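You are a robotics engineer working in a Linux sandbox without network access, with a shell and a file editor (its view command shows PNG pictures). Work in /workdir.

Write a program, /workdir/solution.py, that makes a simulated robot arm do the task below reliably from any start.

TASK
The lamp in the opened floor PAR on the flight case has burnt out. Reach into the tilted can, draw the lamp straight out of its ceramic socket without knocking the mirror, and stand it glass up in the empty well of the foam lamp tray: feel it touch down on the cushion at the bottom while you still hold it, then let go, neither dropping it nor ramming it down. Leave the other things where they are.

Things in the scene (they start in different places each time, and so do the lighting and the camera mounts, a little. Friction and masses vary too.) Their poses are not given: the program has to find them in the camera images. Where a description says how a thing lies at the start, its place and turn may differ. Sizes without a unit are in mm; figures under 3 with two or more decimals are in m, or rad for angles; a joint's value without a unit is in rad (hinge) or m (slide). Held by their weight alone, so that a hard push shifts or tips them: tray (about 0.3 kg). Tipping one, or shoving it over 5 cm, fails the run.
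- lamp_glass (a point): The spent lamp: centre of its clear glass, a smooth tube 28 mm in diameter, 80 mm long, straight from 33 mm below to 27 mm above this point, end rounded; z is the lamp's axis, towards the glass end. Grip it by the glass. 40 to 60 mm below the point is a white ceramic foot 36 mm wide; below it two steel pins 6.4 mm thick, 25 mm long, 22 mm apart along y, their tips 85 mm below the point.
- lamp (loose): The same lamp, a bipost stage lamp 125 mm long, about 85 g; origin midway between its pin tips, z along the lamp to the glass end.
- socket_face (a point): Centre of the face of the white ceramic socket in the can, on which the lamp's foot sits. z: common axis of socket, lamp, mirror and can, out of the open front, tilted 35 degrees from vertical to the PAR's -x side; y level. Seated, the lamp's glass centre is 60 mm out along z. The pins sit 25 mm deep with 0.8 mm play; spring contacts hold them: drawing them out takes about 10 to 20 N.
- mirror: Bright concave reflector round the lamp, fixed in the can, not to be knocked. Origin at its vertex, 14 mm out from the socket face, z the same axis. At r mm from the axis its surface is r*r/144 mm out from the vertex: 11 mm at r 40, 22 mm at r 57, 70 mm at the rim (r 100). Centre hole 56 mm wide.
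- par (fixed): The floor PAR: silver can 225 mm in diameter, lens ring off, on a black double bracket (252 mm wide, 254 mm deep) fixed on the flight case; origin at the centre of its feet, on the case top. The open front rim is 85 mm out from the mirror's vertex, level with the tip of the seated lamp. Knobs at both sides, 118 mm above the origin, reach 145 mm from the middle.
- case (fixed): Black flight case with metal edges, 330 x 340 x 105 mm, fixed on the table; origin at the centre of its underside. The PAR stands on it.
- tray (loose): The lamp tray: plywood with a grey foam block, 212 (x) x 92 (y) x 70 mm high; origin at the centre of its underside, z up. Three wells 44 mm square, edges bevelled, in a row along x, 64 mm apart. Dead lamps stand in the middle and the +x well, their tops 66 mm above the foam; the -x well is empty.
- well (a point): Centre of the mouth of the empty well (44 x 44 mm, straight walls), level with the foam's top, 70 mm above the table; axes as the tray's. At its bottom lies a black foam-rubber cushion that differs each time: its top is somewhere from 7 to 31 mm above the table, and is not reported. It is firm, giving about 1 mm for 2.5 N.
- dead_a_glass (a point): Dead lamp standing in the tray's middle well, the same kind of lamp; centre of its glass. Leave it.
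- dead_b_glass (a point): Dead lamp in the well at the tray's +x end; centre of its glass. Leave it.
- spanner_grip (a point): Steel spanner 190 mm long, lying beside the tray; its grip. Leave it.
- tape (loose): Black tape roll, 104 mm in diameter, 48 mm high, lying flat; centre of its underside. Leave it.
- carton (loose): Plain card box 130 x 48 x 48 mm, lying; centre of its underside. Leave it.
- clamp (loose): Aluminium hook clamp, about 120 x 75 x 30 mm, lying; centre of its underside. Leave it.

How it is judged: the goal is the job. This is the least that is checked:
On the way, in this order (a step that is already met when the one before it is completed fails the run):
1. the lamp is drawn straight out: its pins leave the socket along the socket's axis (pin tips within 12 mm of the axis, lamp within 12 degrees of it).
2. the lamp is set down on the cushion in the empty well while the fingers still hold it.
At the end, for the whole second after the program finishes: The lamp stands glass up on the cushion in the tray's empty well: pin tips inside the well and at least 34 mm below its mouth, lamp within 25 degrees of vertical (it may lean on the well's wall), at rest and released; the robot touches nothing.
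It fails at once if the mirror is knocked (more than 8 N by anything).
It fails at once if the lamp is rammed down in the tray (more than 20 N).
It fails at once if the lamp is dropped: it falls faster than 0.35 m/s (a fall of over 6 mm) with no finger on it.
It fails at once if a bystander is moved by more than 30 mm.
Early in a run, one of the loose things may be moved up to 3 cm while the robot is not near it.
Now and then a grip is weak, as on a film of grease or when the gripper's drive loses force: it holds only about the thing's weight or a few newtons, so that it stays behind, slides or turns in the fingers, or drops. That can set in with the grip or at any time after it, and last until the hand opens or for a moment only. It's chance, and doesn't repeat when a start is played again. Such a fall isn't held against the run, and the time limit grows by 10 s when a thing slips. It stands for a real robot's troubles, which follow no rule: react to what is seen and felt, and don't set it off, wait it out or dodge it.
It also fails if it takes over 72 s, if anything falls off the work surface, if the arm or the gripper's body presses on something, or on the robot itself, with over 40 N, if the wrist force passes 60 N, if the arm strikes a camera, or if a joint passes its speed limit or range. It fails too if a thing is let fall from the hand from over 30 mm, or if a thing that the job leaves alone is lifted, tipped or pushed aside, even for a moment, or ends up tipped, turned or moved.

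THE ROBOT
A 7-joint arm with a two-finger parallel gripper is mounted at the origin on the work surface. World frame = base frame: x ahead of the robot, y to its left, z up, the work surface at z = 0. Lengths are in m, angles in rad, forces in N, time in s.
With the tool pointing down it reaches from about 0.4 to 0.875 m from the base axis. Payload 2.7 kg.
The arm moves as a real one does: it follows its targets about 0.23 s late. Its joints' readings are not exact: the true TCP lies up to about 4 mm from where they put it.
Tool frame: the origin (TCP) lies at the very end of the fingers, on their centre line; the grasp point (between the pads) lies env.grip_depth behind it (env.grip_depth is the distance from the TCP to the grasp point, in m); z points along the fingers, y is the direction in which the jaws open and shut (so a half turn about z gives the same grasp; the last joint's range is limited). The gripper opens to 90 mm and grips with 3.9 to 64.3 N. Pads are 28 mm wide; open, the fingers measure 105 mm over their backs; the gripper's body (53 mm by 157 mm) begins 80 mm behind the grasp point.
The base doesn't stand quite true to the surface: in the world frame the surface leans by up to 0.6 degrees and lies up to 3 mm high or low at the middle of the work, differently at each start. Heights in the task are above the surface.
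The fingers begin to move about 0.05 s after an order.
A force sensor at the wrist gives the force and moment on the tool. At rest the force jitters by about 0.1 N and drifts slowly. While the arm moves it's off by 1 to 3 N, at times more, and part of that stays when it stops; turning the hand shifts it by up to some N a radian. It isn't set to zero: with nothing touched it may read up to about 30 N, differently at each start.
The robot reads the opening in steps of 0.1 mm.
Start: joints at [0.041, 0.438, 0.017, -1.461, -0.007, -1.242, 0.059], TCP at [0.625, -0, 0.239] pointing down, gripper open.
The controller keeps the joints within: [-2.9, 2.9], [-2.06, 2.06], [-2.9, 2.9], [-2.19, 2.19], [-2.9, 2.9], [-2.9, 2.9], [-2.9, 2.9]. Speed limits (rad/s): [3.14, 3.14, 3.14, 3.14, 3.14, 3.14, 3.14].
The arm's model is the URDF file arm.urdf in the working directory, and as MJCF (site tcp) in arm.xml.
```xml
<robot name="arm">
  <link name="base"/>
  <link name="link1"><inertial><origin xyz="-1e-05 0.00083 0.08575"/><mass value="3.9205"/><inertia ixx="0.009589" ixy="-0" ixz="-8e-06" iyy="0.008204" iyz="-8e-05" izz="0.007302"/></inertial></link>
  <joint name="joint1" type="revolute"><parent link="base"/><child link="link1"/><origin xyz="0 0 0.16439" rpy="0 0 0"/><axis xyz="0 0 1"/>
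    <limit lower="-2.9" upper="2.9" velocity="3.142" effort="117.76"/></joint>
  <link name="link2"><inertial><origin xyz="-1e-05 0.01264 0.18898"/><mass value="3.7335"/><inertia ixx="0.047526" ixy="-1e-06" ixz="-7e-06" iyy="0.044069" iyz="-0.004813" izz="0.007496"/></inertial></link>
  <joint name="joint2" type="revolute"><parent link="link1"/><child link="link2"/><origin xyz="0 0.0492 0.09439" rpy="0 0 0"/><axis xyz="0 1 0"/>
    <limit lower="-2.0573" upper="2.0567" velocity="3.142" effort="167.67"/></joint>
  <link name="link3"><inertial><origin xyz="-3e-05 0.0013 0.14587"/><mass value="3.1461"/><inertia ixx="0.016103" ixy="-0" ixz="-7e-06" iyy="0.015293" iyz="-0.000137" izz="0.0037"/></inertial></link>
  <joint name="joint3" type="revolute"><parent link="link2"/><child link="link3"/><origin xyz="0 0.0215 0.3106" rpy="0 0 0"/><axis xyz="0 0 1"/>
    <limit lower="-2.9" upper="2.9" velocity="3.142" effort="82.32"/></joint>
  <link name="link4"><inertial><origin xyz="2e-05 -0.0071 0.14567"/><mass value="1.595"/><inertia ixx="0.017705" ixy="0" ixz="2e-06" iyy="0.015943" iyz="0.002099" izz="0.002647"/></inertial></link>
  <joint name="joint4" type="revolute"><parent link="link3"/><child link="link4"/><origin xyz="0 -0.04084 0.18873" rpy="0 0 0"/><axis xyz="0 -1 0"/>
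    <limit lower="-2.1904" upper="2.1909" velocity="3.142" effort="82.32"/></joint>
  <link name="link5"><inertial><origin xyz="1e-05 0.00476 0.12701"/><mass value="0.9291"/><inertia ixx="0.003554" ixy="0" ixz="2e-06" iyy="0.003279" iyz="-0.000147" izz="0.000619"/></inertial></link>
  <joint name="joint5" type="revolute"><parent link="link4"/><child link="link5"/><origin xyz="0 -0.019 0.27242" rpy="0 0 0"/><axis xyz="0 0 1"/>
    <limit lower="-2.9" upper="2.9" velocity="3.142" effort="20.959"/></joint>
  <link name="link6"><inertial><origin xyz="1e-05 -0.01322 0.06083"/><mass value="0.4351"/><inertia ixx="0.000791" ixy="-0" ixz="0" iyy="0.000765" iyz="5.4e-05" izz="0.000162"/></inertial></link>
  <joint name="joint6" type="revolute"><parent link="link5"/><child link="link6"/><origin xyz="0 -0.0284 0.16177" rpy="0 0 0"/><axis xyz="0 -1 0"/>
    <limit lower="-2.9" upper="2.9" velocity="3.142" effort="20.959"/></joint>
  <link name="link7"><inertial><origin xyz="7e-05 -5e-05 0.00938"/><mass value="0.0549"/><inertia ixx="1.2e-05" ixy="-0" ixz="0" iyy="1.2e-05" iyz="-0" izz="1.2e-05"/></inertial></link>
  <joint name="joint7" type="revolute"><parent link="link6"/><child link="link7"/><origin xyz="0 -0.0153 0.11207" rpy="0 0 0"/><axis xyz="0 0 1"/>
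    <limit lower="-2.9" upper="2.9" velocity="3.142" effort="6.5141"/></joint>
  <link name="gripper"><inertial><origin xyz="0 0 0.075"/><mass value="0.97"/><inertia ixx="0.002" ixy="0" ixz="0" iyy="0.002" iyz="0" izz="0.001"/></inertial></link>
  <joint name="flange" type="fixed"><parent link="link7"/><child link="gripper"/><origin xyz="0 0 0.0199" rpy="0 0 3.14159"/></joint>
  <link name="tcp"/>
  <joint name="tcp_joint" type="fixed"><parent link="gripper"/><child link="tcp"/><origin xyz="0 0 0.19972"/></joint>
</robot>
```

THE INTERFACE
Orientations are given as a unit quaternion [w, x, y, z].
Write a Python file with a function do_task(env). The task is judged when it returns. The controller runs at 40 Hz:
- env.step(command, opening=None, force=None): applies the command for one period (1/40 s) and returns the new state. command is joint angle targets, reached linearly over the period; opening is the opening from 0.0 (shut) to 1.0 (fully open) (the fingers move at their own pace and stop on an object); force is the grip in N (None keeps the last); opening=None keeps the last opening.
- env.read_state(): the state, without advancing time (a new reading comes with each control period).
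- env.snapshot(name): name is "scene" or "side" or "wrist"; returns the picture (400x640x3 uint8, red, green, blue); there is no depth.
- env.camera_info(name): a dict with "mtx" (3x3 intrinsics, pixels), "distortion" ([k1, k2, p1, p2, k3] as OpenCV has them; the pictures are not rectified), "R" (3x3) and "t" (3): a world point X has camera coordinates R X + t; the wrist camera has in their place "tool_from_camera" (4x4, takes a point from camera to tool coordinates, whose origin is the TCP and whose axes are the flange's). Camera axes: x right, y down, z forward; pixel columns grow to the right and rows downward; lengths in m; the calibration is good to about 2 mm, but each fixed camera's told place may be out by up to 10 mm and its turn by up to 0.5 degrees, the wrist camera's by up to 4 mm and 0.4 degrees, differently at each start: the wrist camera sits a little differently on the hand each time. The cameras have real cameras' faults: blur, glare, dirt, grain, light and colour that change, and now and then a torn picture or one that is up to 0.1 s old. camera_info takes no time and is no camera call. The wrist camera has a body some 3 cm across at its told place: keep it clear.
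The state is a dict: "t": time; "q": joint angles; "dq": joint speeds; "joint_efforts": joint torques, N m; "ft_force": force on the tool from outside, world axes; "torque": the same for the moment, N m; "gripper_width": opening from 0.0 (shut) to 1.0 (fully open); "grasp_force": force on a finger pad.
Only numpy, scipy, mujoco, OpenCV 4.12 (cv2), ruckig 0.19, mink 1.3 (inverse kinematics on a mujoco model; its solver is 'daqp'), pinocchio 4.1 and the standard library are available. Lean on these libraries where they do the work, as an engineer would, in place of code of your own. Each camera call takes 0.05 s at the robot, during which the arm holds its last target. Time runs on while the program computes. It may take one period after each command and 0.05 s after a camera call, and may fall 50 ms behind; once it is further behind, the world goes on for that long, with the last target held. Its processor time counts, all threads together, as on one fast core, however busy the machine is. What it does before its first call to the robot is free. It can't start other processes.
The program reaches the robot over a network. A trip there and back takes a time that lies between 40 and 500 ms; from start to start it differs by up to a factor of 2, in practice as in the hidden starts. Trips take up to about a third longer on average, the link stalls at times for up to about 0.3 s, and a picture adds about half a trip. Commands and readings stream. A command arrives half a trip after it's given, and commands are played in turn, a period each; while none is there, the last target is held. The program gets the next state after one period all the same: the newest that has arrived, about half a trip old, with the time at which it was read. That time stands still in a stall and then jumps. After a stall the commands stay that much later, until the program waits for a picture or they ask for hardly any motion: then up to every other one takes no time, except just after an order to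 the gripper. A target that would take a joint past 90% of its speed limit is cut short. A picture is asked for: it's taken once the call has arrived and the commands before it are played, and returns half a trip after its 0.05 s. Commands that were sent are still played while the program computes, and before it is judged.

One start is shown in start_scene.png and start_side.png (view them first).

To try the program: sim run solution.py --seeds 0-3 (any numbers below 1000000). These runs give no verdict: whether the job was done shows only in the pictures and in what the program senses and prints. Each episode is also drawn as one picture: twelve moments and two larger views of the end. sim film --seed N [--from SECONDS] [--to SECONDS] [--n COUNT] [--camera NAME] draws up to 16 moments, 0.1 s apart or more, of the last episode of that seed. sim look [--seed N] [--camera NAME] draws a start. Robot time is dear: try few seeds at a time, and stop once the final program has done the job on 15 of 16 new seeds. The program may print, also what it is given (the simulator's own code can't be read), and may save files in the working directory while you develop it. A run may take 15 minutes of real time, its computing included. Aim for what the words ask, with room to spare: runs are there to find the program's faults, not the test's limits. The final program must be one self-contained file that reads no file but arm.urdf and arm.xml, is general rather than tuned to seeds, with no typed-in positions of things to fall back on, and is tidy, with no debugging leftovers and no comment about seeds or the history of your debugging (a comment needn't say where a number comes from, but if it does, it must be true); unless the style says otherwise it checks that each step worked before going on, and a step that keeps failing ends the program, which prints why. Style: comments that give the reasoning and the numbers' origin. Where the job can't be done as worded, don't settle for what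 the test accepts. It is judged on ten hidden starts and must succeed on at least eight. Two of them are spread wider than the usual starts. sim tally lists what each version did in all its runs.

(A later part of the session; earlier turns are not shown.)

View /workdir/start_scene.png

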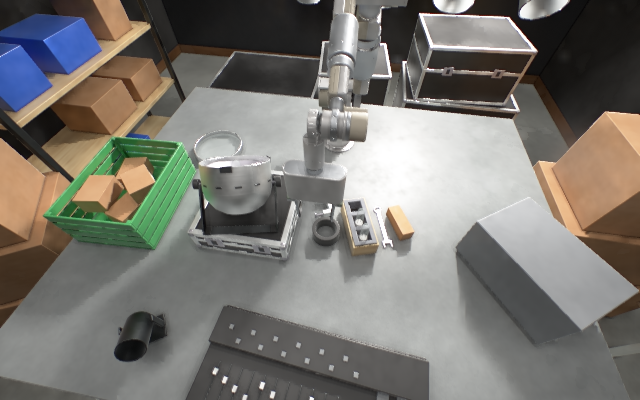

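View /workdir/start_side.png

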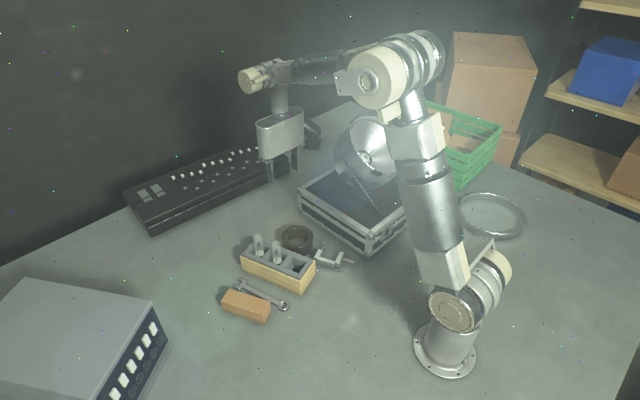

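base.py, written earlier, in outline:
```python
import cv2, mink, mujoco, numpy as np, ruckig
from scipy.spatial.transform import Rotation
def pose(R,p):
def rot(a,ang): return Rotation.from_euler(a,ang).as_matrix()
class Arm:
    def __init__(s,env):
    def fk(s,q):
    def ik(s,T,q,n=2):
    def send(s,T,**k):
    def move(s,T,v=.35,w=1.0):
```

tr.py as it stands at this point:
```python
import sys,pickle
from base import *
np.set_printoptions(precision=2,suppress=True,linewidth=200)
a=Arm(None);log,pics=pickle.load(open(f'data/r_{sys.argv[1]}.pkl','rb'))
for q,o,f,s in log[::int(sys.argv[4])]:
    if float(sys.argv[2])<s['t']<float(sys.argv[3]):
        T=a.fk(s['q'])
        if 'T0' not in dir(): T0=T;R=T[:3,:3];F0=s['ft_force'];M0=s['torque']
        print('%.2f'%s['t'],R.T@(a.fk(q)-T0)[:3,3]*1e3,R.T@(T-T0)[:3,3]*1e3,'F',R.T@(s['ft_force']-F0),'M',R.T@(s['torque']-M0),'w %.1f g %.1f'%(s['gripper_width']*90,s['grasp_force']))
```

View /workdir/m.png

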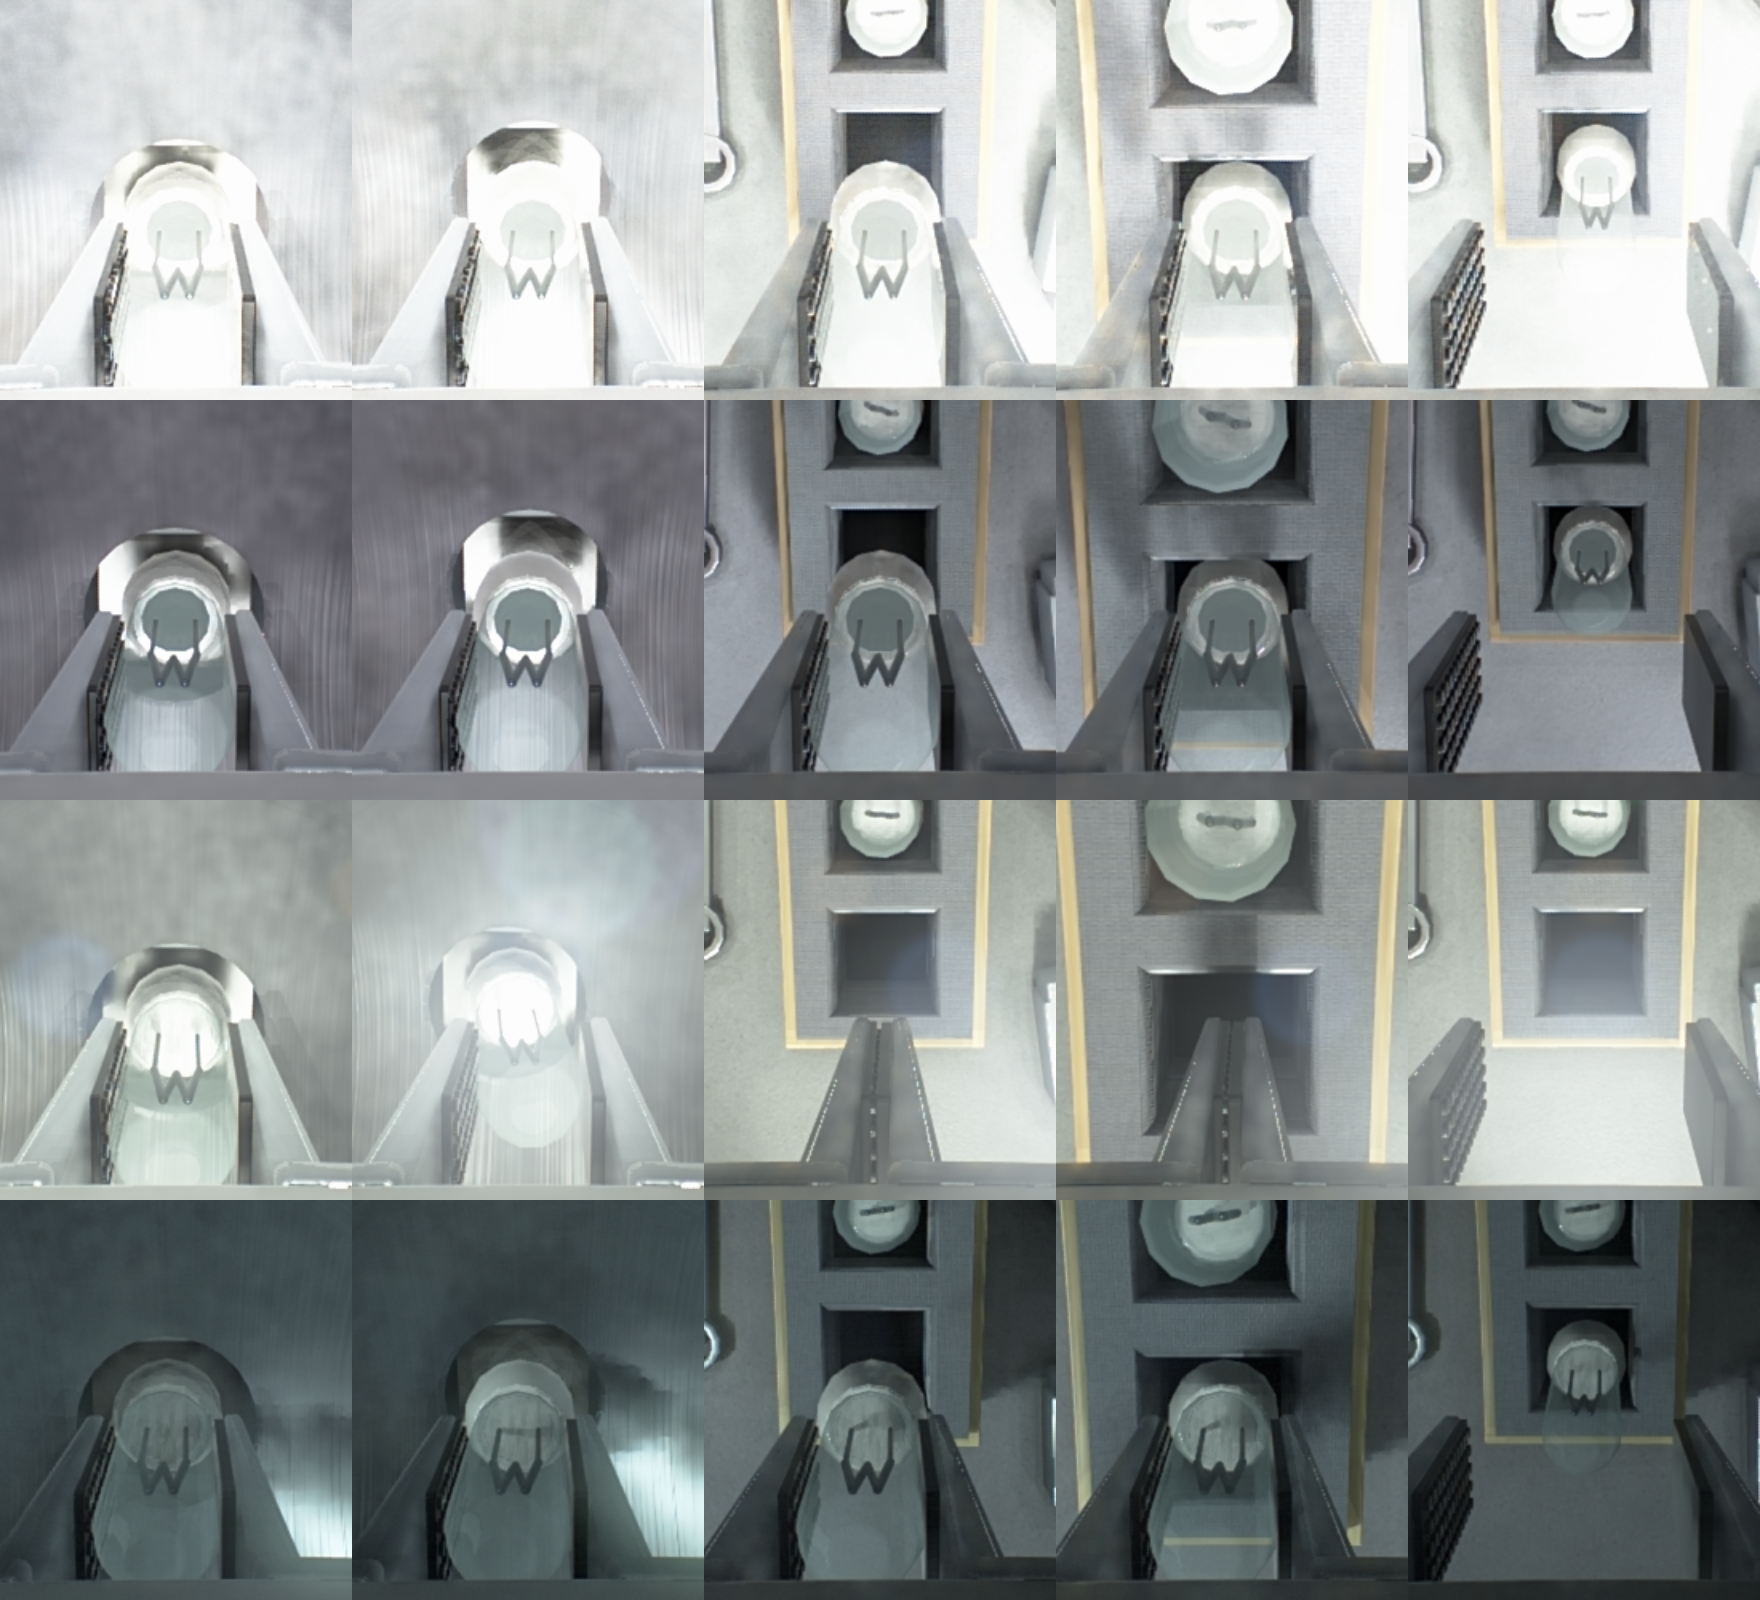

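```bash
cd /workdir; cat > t6.py <<'E'
import sys,pickle
from base import *
np.set_printoptions(precision=1,suppress=True,linewidth=200)
a=Arm(None)
for n,t0,t1 in ((131653,20.3,24.5),(126233,20,23.4)):
    log,pics=pickle.load(open(f'data/r_{n}.pkl','rb'));q0=None
    for q,o,f,s in log[::12]:
        if t0<s['t']<t1:
            if q0 is None:q0=q;e0=s['joint_efforts'];print(q.round(2))
            print('%.2f'%s['t'],(q-q0)*1e3,(s['q']-q0)*1e3,s['joint_efforts']-e0)
np.set_printoptions(precision=2)
for n in (126233,111203,78732):
    log,pics=pickle.load(open(f'data/r_{n}.pkl','rb'));t=pics[12][3]['t'];print(n);F0=None
    for q,o,f,s in log[::2]:
        if t-1.2<s['t']<t+.1:
            if F0 is None:F0=s['ft_force']
            print('%.3f %.2f %.2f'%(s['t'],a.fk(q)[2,3]*1e3,a.fk(s['q'])[2,3]*1e3),s['ft_force']-F0)
E
python3 t6.py; python3 tr.py 111203 19.5 24 8;  python3 tr.py 78732 19.5 24 8
```

```text
[ 0.6  0.2 -0.  -2.  -0.7 -0.6  1.2]
20.77 [0. 0. 0. 0. 0. 0. 0.] [-0.1  5.2 -2.4  0.1 -3.2  6.9  2.7] [0. 0. 0. 0. 0. 0. 0.]
21.07 [ 1.3 -8.4  3.  -0.3  5.8 -8.7 -4.8] [ 0.   5.2 -2.3  0.3 -3.3  3.9  2. ] [  0.8 -19.2   3.8  -0.5   1.8  -1.4  -0.6]
21.37 [  3.1 -16.7   5.4  -0.3  11.8 -17.3  -9.7] [ 0.1  1.  -2.2  0.3 -0.8 -1.  -2.6] [  3.2 -23.1   7.1  -0.7   2.7  -2.5  -0.6]
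21.67 [  5.4 -24.9   7.3  -0.3  17.8 -26.  -14.6] [ 0.1 -7.3  0.1  0.3  5.2 -9.6 -7.4] [  6.4 -22.3   6.8  -0.8   2.7  -2.4  -0.6]
21.97 [  8.  -33.    8.8  -0.   23.9 -34.6 -19.5] [  0.6 -15.6   1.8   0.3  11.2 -18.6 -12.3] [  8.1 -21.9   7.1  -0.5   2.7  -2.3  -0.7]
22.27 [ 10.8 -41.   10.2   0.4  29.8 -43.4 -24.3] [  2.9 -23.7   3.    0.3  17.2 -28.3 -17.2] [  8.8 -21.7   7.8  -0.2   2.7  -1.8  -0.6]
22.57 [ 13.7 -48.9  11.4   0.8  35.7 -52.1 -29. ] [  5.3 -31.7   3.8   0.3  23.1 -37.9 -22. ] [  9.3 -21.7   8.4   0.2   2.7  -1.6  -0.7]
22.87 [ 16.7 -56.8  12.6   1.4  41.4 -61.  -33.6] [  7.9 -39.7   4.7   0.2  28.8 -47.2 -26.7] [  9.5 -20.9   8.6   1.    2.7  -1.3  -0.7]
23.17 [ 17.4 -58.1  12.6   1.6  42.4 -62.5 -34.4] [ 10.8 -47.5   5.6   0.2  34.3 -56.2 -31.1] [  9.6 -19.9   8.9   1.7   2.7  -1.2  -0.6]
23.47 [ 17.4 -58.1  12.6   1.6  42.4 -62.5 -34.4] [ 11.8 -49.8   5.8   0.3  36.  -58.9 -32.5] [  9.7 -20.2   8.8   1.7   2.8  -1.1  -0.6]
23.77 [ 17.4 -58.1  12.6   1.6  42.4 -62.5 -34.4] [ 11.8 -50.    5.8   0.2  36.2 -59.1 -32.6] [  9.7 -20.4   8.9   1.7   2.7  -1.1  -0.6]
24.07 [ 17.4 -58.1  12.6   1.6  42.4 -62.5 -34.4] [ 11.8 -49.9   5.8   0.3  36.2 -59.  -32.6] [  9.8 -20.2   9.    1.7   2.7  -1.2  -0.6]
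24.37 [ 17.4 -58.1  12.6   1.6  42.4 -62.5 -34.4] [ 11.8 -49.9   5.8   0.2  36.1 -59.1 -32.6] [  9.7 -20.3   8.9   1.9   2.7  -1.2  -0.5]
[-0.5  0.1  0.  -2.1  0.6 -0.5 -0.9]
20.16 [0. 0. 0. 0. 0. 0. 0.] [-0.4  3.1  0.9 -0.   2.4  3.  -2. ] [0. 0. 0. 0. 0. 0. 0.]
20.47 [-1.  -9.  -2.   0.1 -6.2 -9.   5.5] [-0.4  3.1  0.9 -0.   2.3  3.  -2. ] [ -0.1 -13.7  -1.6   0.1  -1.1  -1.6   0.7]
20.76 [ -2.4 -17.9  -3.5   0.3 -12.3 -18.1  10.9] [-0.5 -2.2  0.8 -0.1 -3.3 -4.1  4.2] [ -1.7 -26.3  -6.    0.3  -2.5  -3.5   0.7]
21.07 [ -4.1 -26.9  -4.7   0.6 -18.3 -27.3  16.2] [ -0.6 -14.4   0.6  -0.8 -12.7 -11.7  10. ] [ -4.6 -25.9  -8.6   1.6  -1.7  -4.6   0.6]
21.36 [ -6.  -35.8  -5.8   0.9 -24.1 -36.5  21.3] [ -0.9 -22.9  -0.8  -0.9 -19.5 -19.3  15.1] [ -5.6 -25.8  -8.2   2.   -1.5  -5.1   0.7]
21.66 [ -8.1 -44.7  -6.8   1.4 -29.8 -45.9  26.2] [ -3.  -32.6  -2.   -0.8 -25.2 -29.2  20.3] [ -5.3 -23.1  -8.    2.5  -1.4  -4.7   0.7]
21.96 [-10.3 -53.6  -7.7   1.9 -35.3 -55.3  31. ] [ -5.  -42.   -3.1  -0.8 -30.9 -38.5  25.2] [ -5.5 -22.4  -8.    3.   -1.4  -4.7   0.6]
22.26 [-12.5 -62.4  -8.5   2.6 -40.6 -64.9  35.6] [ -6.4 -51.4  -3.3  -0.8 -34.3 -54.2  29.9] [ -9.  -20.7  -9.9   4.5  -2.2  -2.5   0.7]
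22.56 [-13.7 -66.1  -8.7   2.9 -42.9 -68.9  37.5] [-10.4 -60.9  -6.3  -0.9 -39.2 -63.4  34.8] [ -9.5 -20.2 -11.8   9.6  -2.8  -2.6   0.7]
22.86 [-13.7 -66.1  -8.7   2.9 -42.9 -68.9  37.5] [-13.5 -65.7  -8.4   1.2 -42.4 -68.4  37.2] [ -9.6 -19.7 -12.   11.2  -2.9  -2.6   0.6]
23.39 [-16.8 -81.9 -11.5   4.8 -52.3 -86.8  45.5] [-13.8 -66.   -8.7   2.8 -42.8 -68.9  37.5] [ -9.7 -20.1 -12.   11.4  -2.8  -2.7   0.7]
126233
37.842 91.27 93.04 [0. 0. 0.]
37.892 91.02 92.78 [ 0.12  0.21 -0.16]
37.942 90.77 92.53 [ 0.04  0.14 -0.24]
38.000 90.52 92.27 [-0.03  0.15 -0.14]
38.042 90.27 92.01 [0.04 0.11 0.04]
38.092 90.02 91.77 [ 0.12  0.03 -0.1 ]
38.150 89.77 91.49 [ 0.    0.12 -0.08]
38.192 89.52 91.28 [ 0.01 -0.11 -0.22]
38.242 89.27 91.03 [-0.16 -0.12 -0.12]
38.300 89.02 90.74 [ 0.1  -0.11  0.17]
38.342 88.77 90.56 [-0.22 -0.06  0.24]
38.392 88.52 90.34 [-0.16 -0.07  0.73]
38.450 88.27 90.14 [-0.34 -0.21  1.34]
38.492 88.02 90.04 [-0.44 -0.49  3.54]
38.542 88.18 89.96 [-0.76 -0.81  5.09]
38.592 89.02 89.93 [-1.02 -1.08  6.57]
38.642 89.86 89.89 [-1.44 -1.43  8.49]
38.700 90.04 89.85 [-1.67 -1.59  9.99]
38.750 90.04 89.84 [-1.83 -1.64 10.39]
38.792 90.04 89.85 [-1.83 -1.74 10.43]
39.075 90.04 89.83 [-1.83 -1.76 10.53]
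111203
39.450 103.57 102.40 [0. 0. 0.]
39.500 103.57 102.30 [0.07 0.13 0.1 ]
39.550 103.57 102.29 [ 0.21  0.07 -0.02]
39.600 103.57 102.33 [0.21 0.22 0.14]
39.642 103.57 102.28 [0.32 0.25 0.05]
39.700 103.57 102.31 [0.21 0.03 0.15]
39.750 103.57 102.31 [0.25 0.17 0.05]
39.800 103.57 102.29 [0.12 0.21 0.03]
39.850 103.57 102.32 [0.24 0.06 0.15]
39.900 103.57 102.31 [0.32 0.13 0.02]
39.950 103.57 102.32 [0.24 0.12 0.19]
40.000 103.57 102.27 [0.23 0.15 0.16]
40.050 103.57 102.32 [0.06 0.19 0.14]
40.092 103.57 102.29 [ 0.46  0.29 -0.13]
40.150 103.57 102.32 [ 0.85  0.71 -0.04]
40.200 103.57 102.34 [1.21 0.89 0.15]
40.250 103.57 102.35 [1.32 0.85 0.07]
40.300 103.57 102.37 [1.47 1.13 0.07]
40.350 103.57 102.35 [ 1.83  1.04 -0.06]
40.667 103.57 102.35 [ 2.87  1.07 -0.04]
78732
38.558 95.02 94.19 [0. 0. 0.]
38.608 95.02 93.91 [-0.11 -0.24  0.4 ]
38.658 95.02 93.82 [-0.18 -0.19  0.77]
38.708 95.02 93.82 [-0.15 -0.22  0.7 ]
38.758 95.02 93.85 [-0.07 -0.27  1.08]
38.808 95.02 93.85 [-0.11 -0.34  0.83]
38.858 95.02 93.86 [-0.18 -0.26  0.81]
38.908 95.02 93.86 [-0.07 -0.13  0.84]
38.958 95.02 93.85 [ 0.03 -0.22  0.73]
39.000 95.02 93.85 [-0.01 -0.13  0.94]
39.050 95.02 93.85 [-0.12 -0.28  0.7 ]
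39.108 95.02 93.84 [-0.08 -0.21  0.91]
39.158 95.02 93.86 [-0.12 -0.14  0.82]
39.208 95.02 93.86 [-0.11 -0.2   0.8 ]
39.258 95.02 93.86 [-0.02 -0.09  0.86]
39.308 95.02 93.86 [ 0.21 -0.01  0.71]
39.350 95.02 93.90 [0.54 0.36 0.85]
39.408 95.02 93.88 [0.76 0.48 0.84]
39.458 95.02 93.89 [0.98 0.62 0.71]
39.508 95.02 93.88 [1.23 0.61 0.74]
39.808 95.02 93.89 [2.33 0.54 0.8 ]
19.54 [-0.09 -0.18  0.01] [0. 0. 0.] F [0. 0. 0.] M [0. 0. 0.] w 27.8 g 10.0
19.74 [-0.09 -0.18  0.01] [-0.02  0.01  0.01] F [-0.09 -0.02  0.01] M [-0.01 -0.02 -0.01] w 27.8 g 10.0
19.94 [-0.09 -0.18  0.01] [-0.    0.02 -0.02] F [-0.06 -0.42 -0.5 ] M [ 0.12 -0.01 -0.01] w 27.2 g 50.0
20.15 [-0.09 -0.18  0.01] [-0.03 -0.01 -0.02] F [ 0.09 -0.25 -0.42] M [ 0.1   0.   -0.01] w 27.2 g 50.0
20.61 [-0.09 -0.18 -0.47] [ 0.01 -0.01  0.  ] F [-0.01 -0.37 -0.48] M [0.11 0.01 0.01] w 27.2 g 50.0
20.82 [-0.08 -0.18 -3.46] [-0.03  0.04 -0.  ] F [ 0.01 -0.31  0.49] M [ 0.05  0.01 -0.  ] w 27.8 g 7.9
21.02 [-0.08 -0.18 -6.46] [ 0.1  -0.19  0.03] F [-0.39  0.98 -0.76] M [-0.25 -0.06  0.01] w 27.8 g 7.9
21.21 [-0.08 -0.18 -9.46] [-0.2  -1.09 -0.08] F [-0.03  2.23  0.81] M [-0.53 -0.02  0.01] w 27.9 g 7.9
21.41 [ -0.08  -0.17 -12.46] [ 0.22 -1.55 -3.14] F [-1.19  3.87  7.46] M [-1.31 -0.3  -0.02] w 27.2 g 49.9
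21.62 [ -0.08  -0.17 -15.46] [ 0.54 -1.62 -6.25] F [-2.15  4.82  8.22] M [-1.51 -0.53  0.  ] w 27.2 g 49.9
21.82 [ -0.08  -0.17 -18.46] [ 0.69 -1.58 -9.23] F [-2.15  4.98  8.35] M [-1.6  -0.63  0.  ] w 27.2 g 49.9
22.01 [ -0.08  -0.17 -21.46] [  0.87  -1.6  -12.12] F [-2.99  5.49  7.72] M [-1.73 -0.81 -0.  ] w 27.2 g 49.9
22.22 [ -0.08  -0.17 -24.46] [  1.07  -1.67 -15.25] F [-3.73  6.39  7.19] M [-1.93 -1.01  0.02] w 27.2 g 50.0
22.42 [ -0.08  -0.17 -27.46] [  1.32  -1.85 -18.86] F [-5.28  6.08  2.6 ] M [-1.87 -1.42  0.02] w 27.2 g 50.0
22.62 [ -0.08  -0.17 -30.46] [  1.49  -1.95 -21.85] F [-5.8   7.03  2.61] M [-2.06 -1.55  0.03] w 27.2 g 50.0
22.81 [ -0.08  -0.17 -33.46] [  1.71  -2.2  -24.6 ] F [-6.02  7.25  3.16] M [-2.23 -1.61  0.01] w 27.2 g 50.0
23.02 [ -0.07  -0.16 -34.99] [  2.85  -4.45 -28.65] F [-0.86 -0.82  0.53] M [ 0.07 -0.12  0.  ] w 27.2 g 49.9
23.22 [ -0.07  -0.16 -34.99] [  3.38  -3.23 -32.97] F [-0.83 -0.77  0.7 ] M [ 0.06 -0.13 -0.02] w 27.2 g 49.9
23.42 [ -0.07  -0.16 -34.99] [  2.84  -1.45 -34.8 ] F [-0.26 -1.02  0.82] M [ 0.09 -0.08 -0.01] w 27.2 g 49.9
23.88 [ -0.07  -0.16 -35.09] [  0.01  -0.1  -35.  ] F [-0.69 -0.55  1.12] M [ 0.08 -0.12 -0.01] w 27.2 g 49.9
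19.52 [-0.01 -0.    0.04] [0. 0. 0.] F [0. 0. 0.] M [0. 0. 0.] w 27.2 g 50.0
19.98 [-0.01 -0.    0.02] [-0.05  0.02  0.  ] F [-0.01 -0.09 -0.04] M [-0.01 -0.    0.01] w 27.2 g 50.0
20.18 [-0.01 -0.   -2.68] [-0.01 -0.01  0.  ] F [-0.03 -0.22 -0.15] M [-0.01 -0.   -0.02] w 27.2 g 50.0
20.38 [-0.01 -0.   -5.68] [-0.01 -0.02  0.01] F [-0.15  0.55 -0.84] M [-0.1  -0.07 -0.01] w 27.2 g 50.0
20.57 [-0.01 -0.   -8.68] [-0.02 -0.49 -0.  ] F [0.19 3.26 3.23] M [-0.76  0.06  0.01] w 27.2 g 50.0
20.77 [ -0.01  -0.   -11.68] [ 0.1  -1.02 -2.49] F [-0.3   5.4   9.44] M [-1.48 -0.1  -0.  ] w 27.2 g 50.0
20.98 [ -0.01  -0.   -14.68] [ 0.39 -0.99 -5.62] F [-0.84  5.8   9.89] M [-1.6  -0.27 -0.  ] w 27.2 g 50.0
21.18 [ -0.01  -0.   -17.68] [ 0.7  -0.97 -8.63] F [-1.77  6.57 10.38] M [-1.82 -0.49 -0.01] w 27.2 g 50.0
21.37 [ -0.01  -0.   -20.68] [  0.86  -0.91 -11.49] F [-2.24  7.12 10.15] M [-1.95 -0.68 -0.  ] w 27.2 g 50.0
21.57 [ -0.01  -0.   -23.68] [  1.08  -0.98 -14.6 ] F [-3.06  7.72  9.09] M [-2.16 -0.85  0.  ] w 27.2 g 50.0
21.77 [ -0.01  -0.   -26.68] [  1.39  -1.19 -18.14] F [-3.81  7.31  5.44] M [-2.03 -1.15  0.01] w 27.2 g 50.0
21.98 [ -0.01  -0.   -29.68] [  1.69  -1.21 -21.16] F [-4.75  8.17  5.48] M [-2.27 -1.25  0.01] w 27.2 g 50.0
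22.18 [ -0.01  -0.   -32.68] [  2.01  -1.49 -24.03] F [-4.68  8.25  5.8 ] M [-2.43 -1.34  0.  ] w 27.2 g 50.0
22.38 [ -0.01  -0.   -34.96] [  3.03  -3.84 -27.86] F [ 0.59 -0.1   3.98] M [-0.05  0.01 -0.01] w 27.2 g 50.0
22.57 [ -0.01  -0.   -34.96] [  3.85  -3.21 -32.5 ] F [0.26 0.1  3.75] M [-0.15 -0.04 -0.02] w 27.2 g 50.0
22.77 [ -0.01  -0.   -34.96] [  2.23  -1.85 -34.4 ] F [0.32 0.48 3.88] M [-0.15 -0.06 -0.01] w 27.2 g 50.0
23.21 [ -0.01  -0.   -35.06] [  0.05   0.03 -34.94] F [0.1  0.26 3.81] M [-0.15 -0.04 -0.03] w 27.2 g 50.0
23.42 [ -0.01  -0.   -45.9 ] [ -0.01   0.07 -34.98] F [0.16 0.32 3.71] M [-0.16 -0.03 -0.02] w 27.2 g 50.0
23.62 [ -0.01  -0.   -74.33] [ -0.23  -0.47 -37.57] F [0.24 0.43 4.36] M [-0.12 -0.04 -0.01] w 27.2 g 50.0
23.81 [  -0.01   -0.   -104.33] [ -0.68  -0.14 -54.03] F [-0.05  1.59  4.28] M [-0.16 -0.03 -0.02] w 27.2 g 50.0
```

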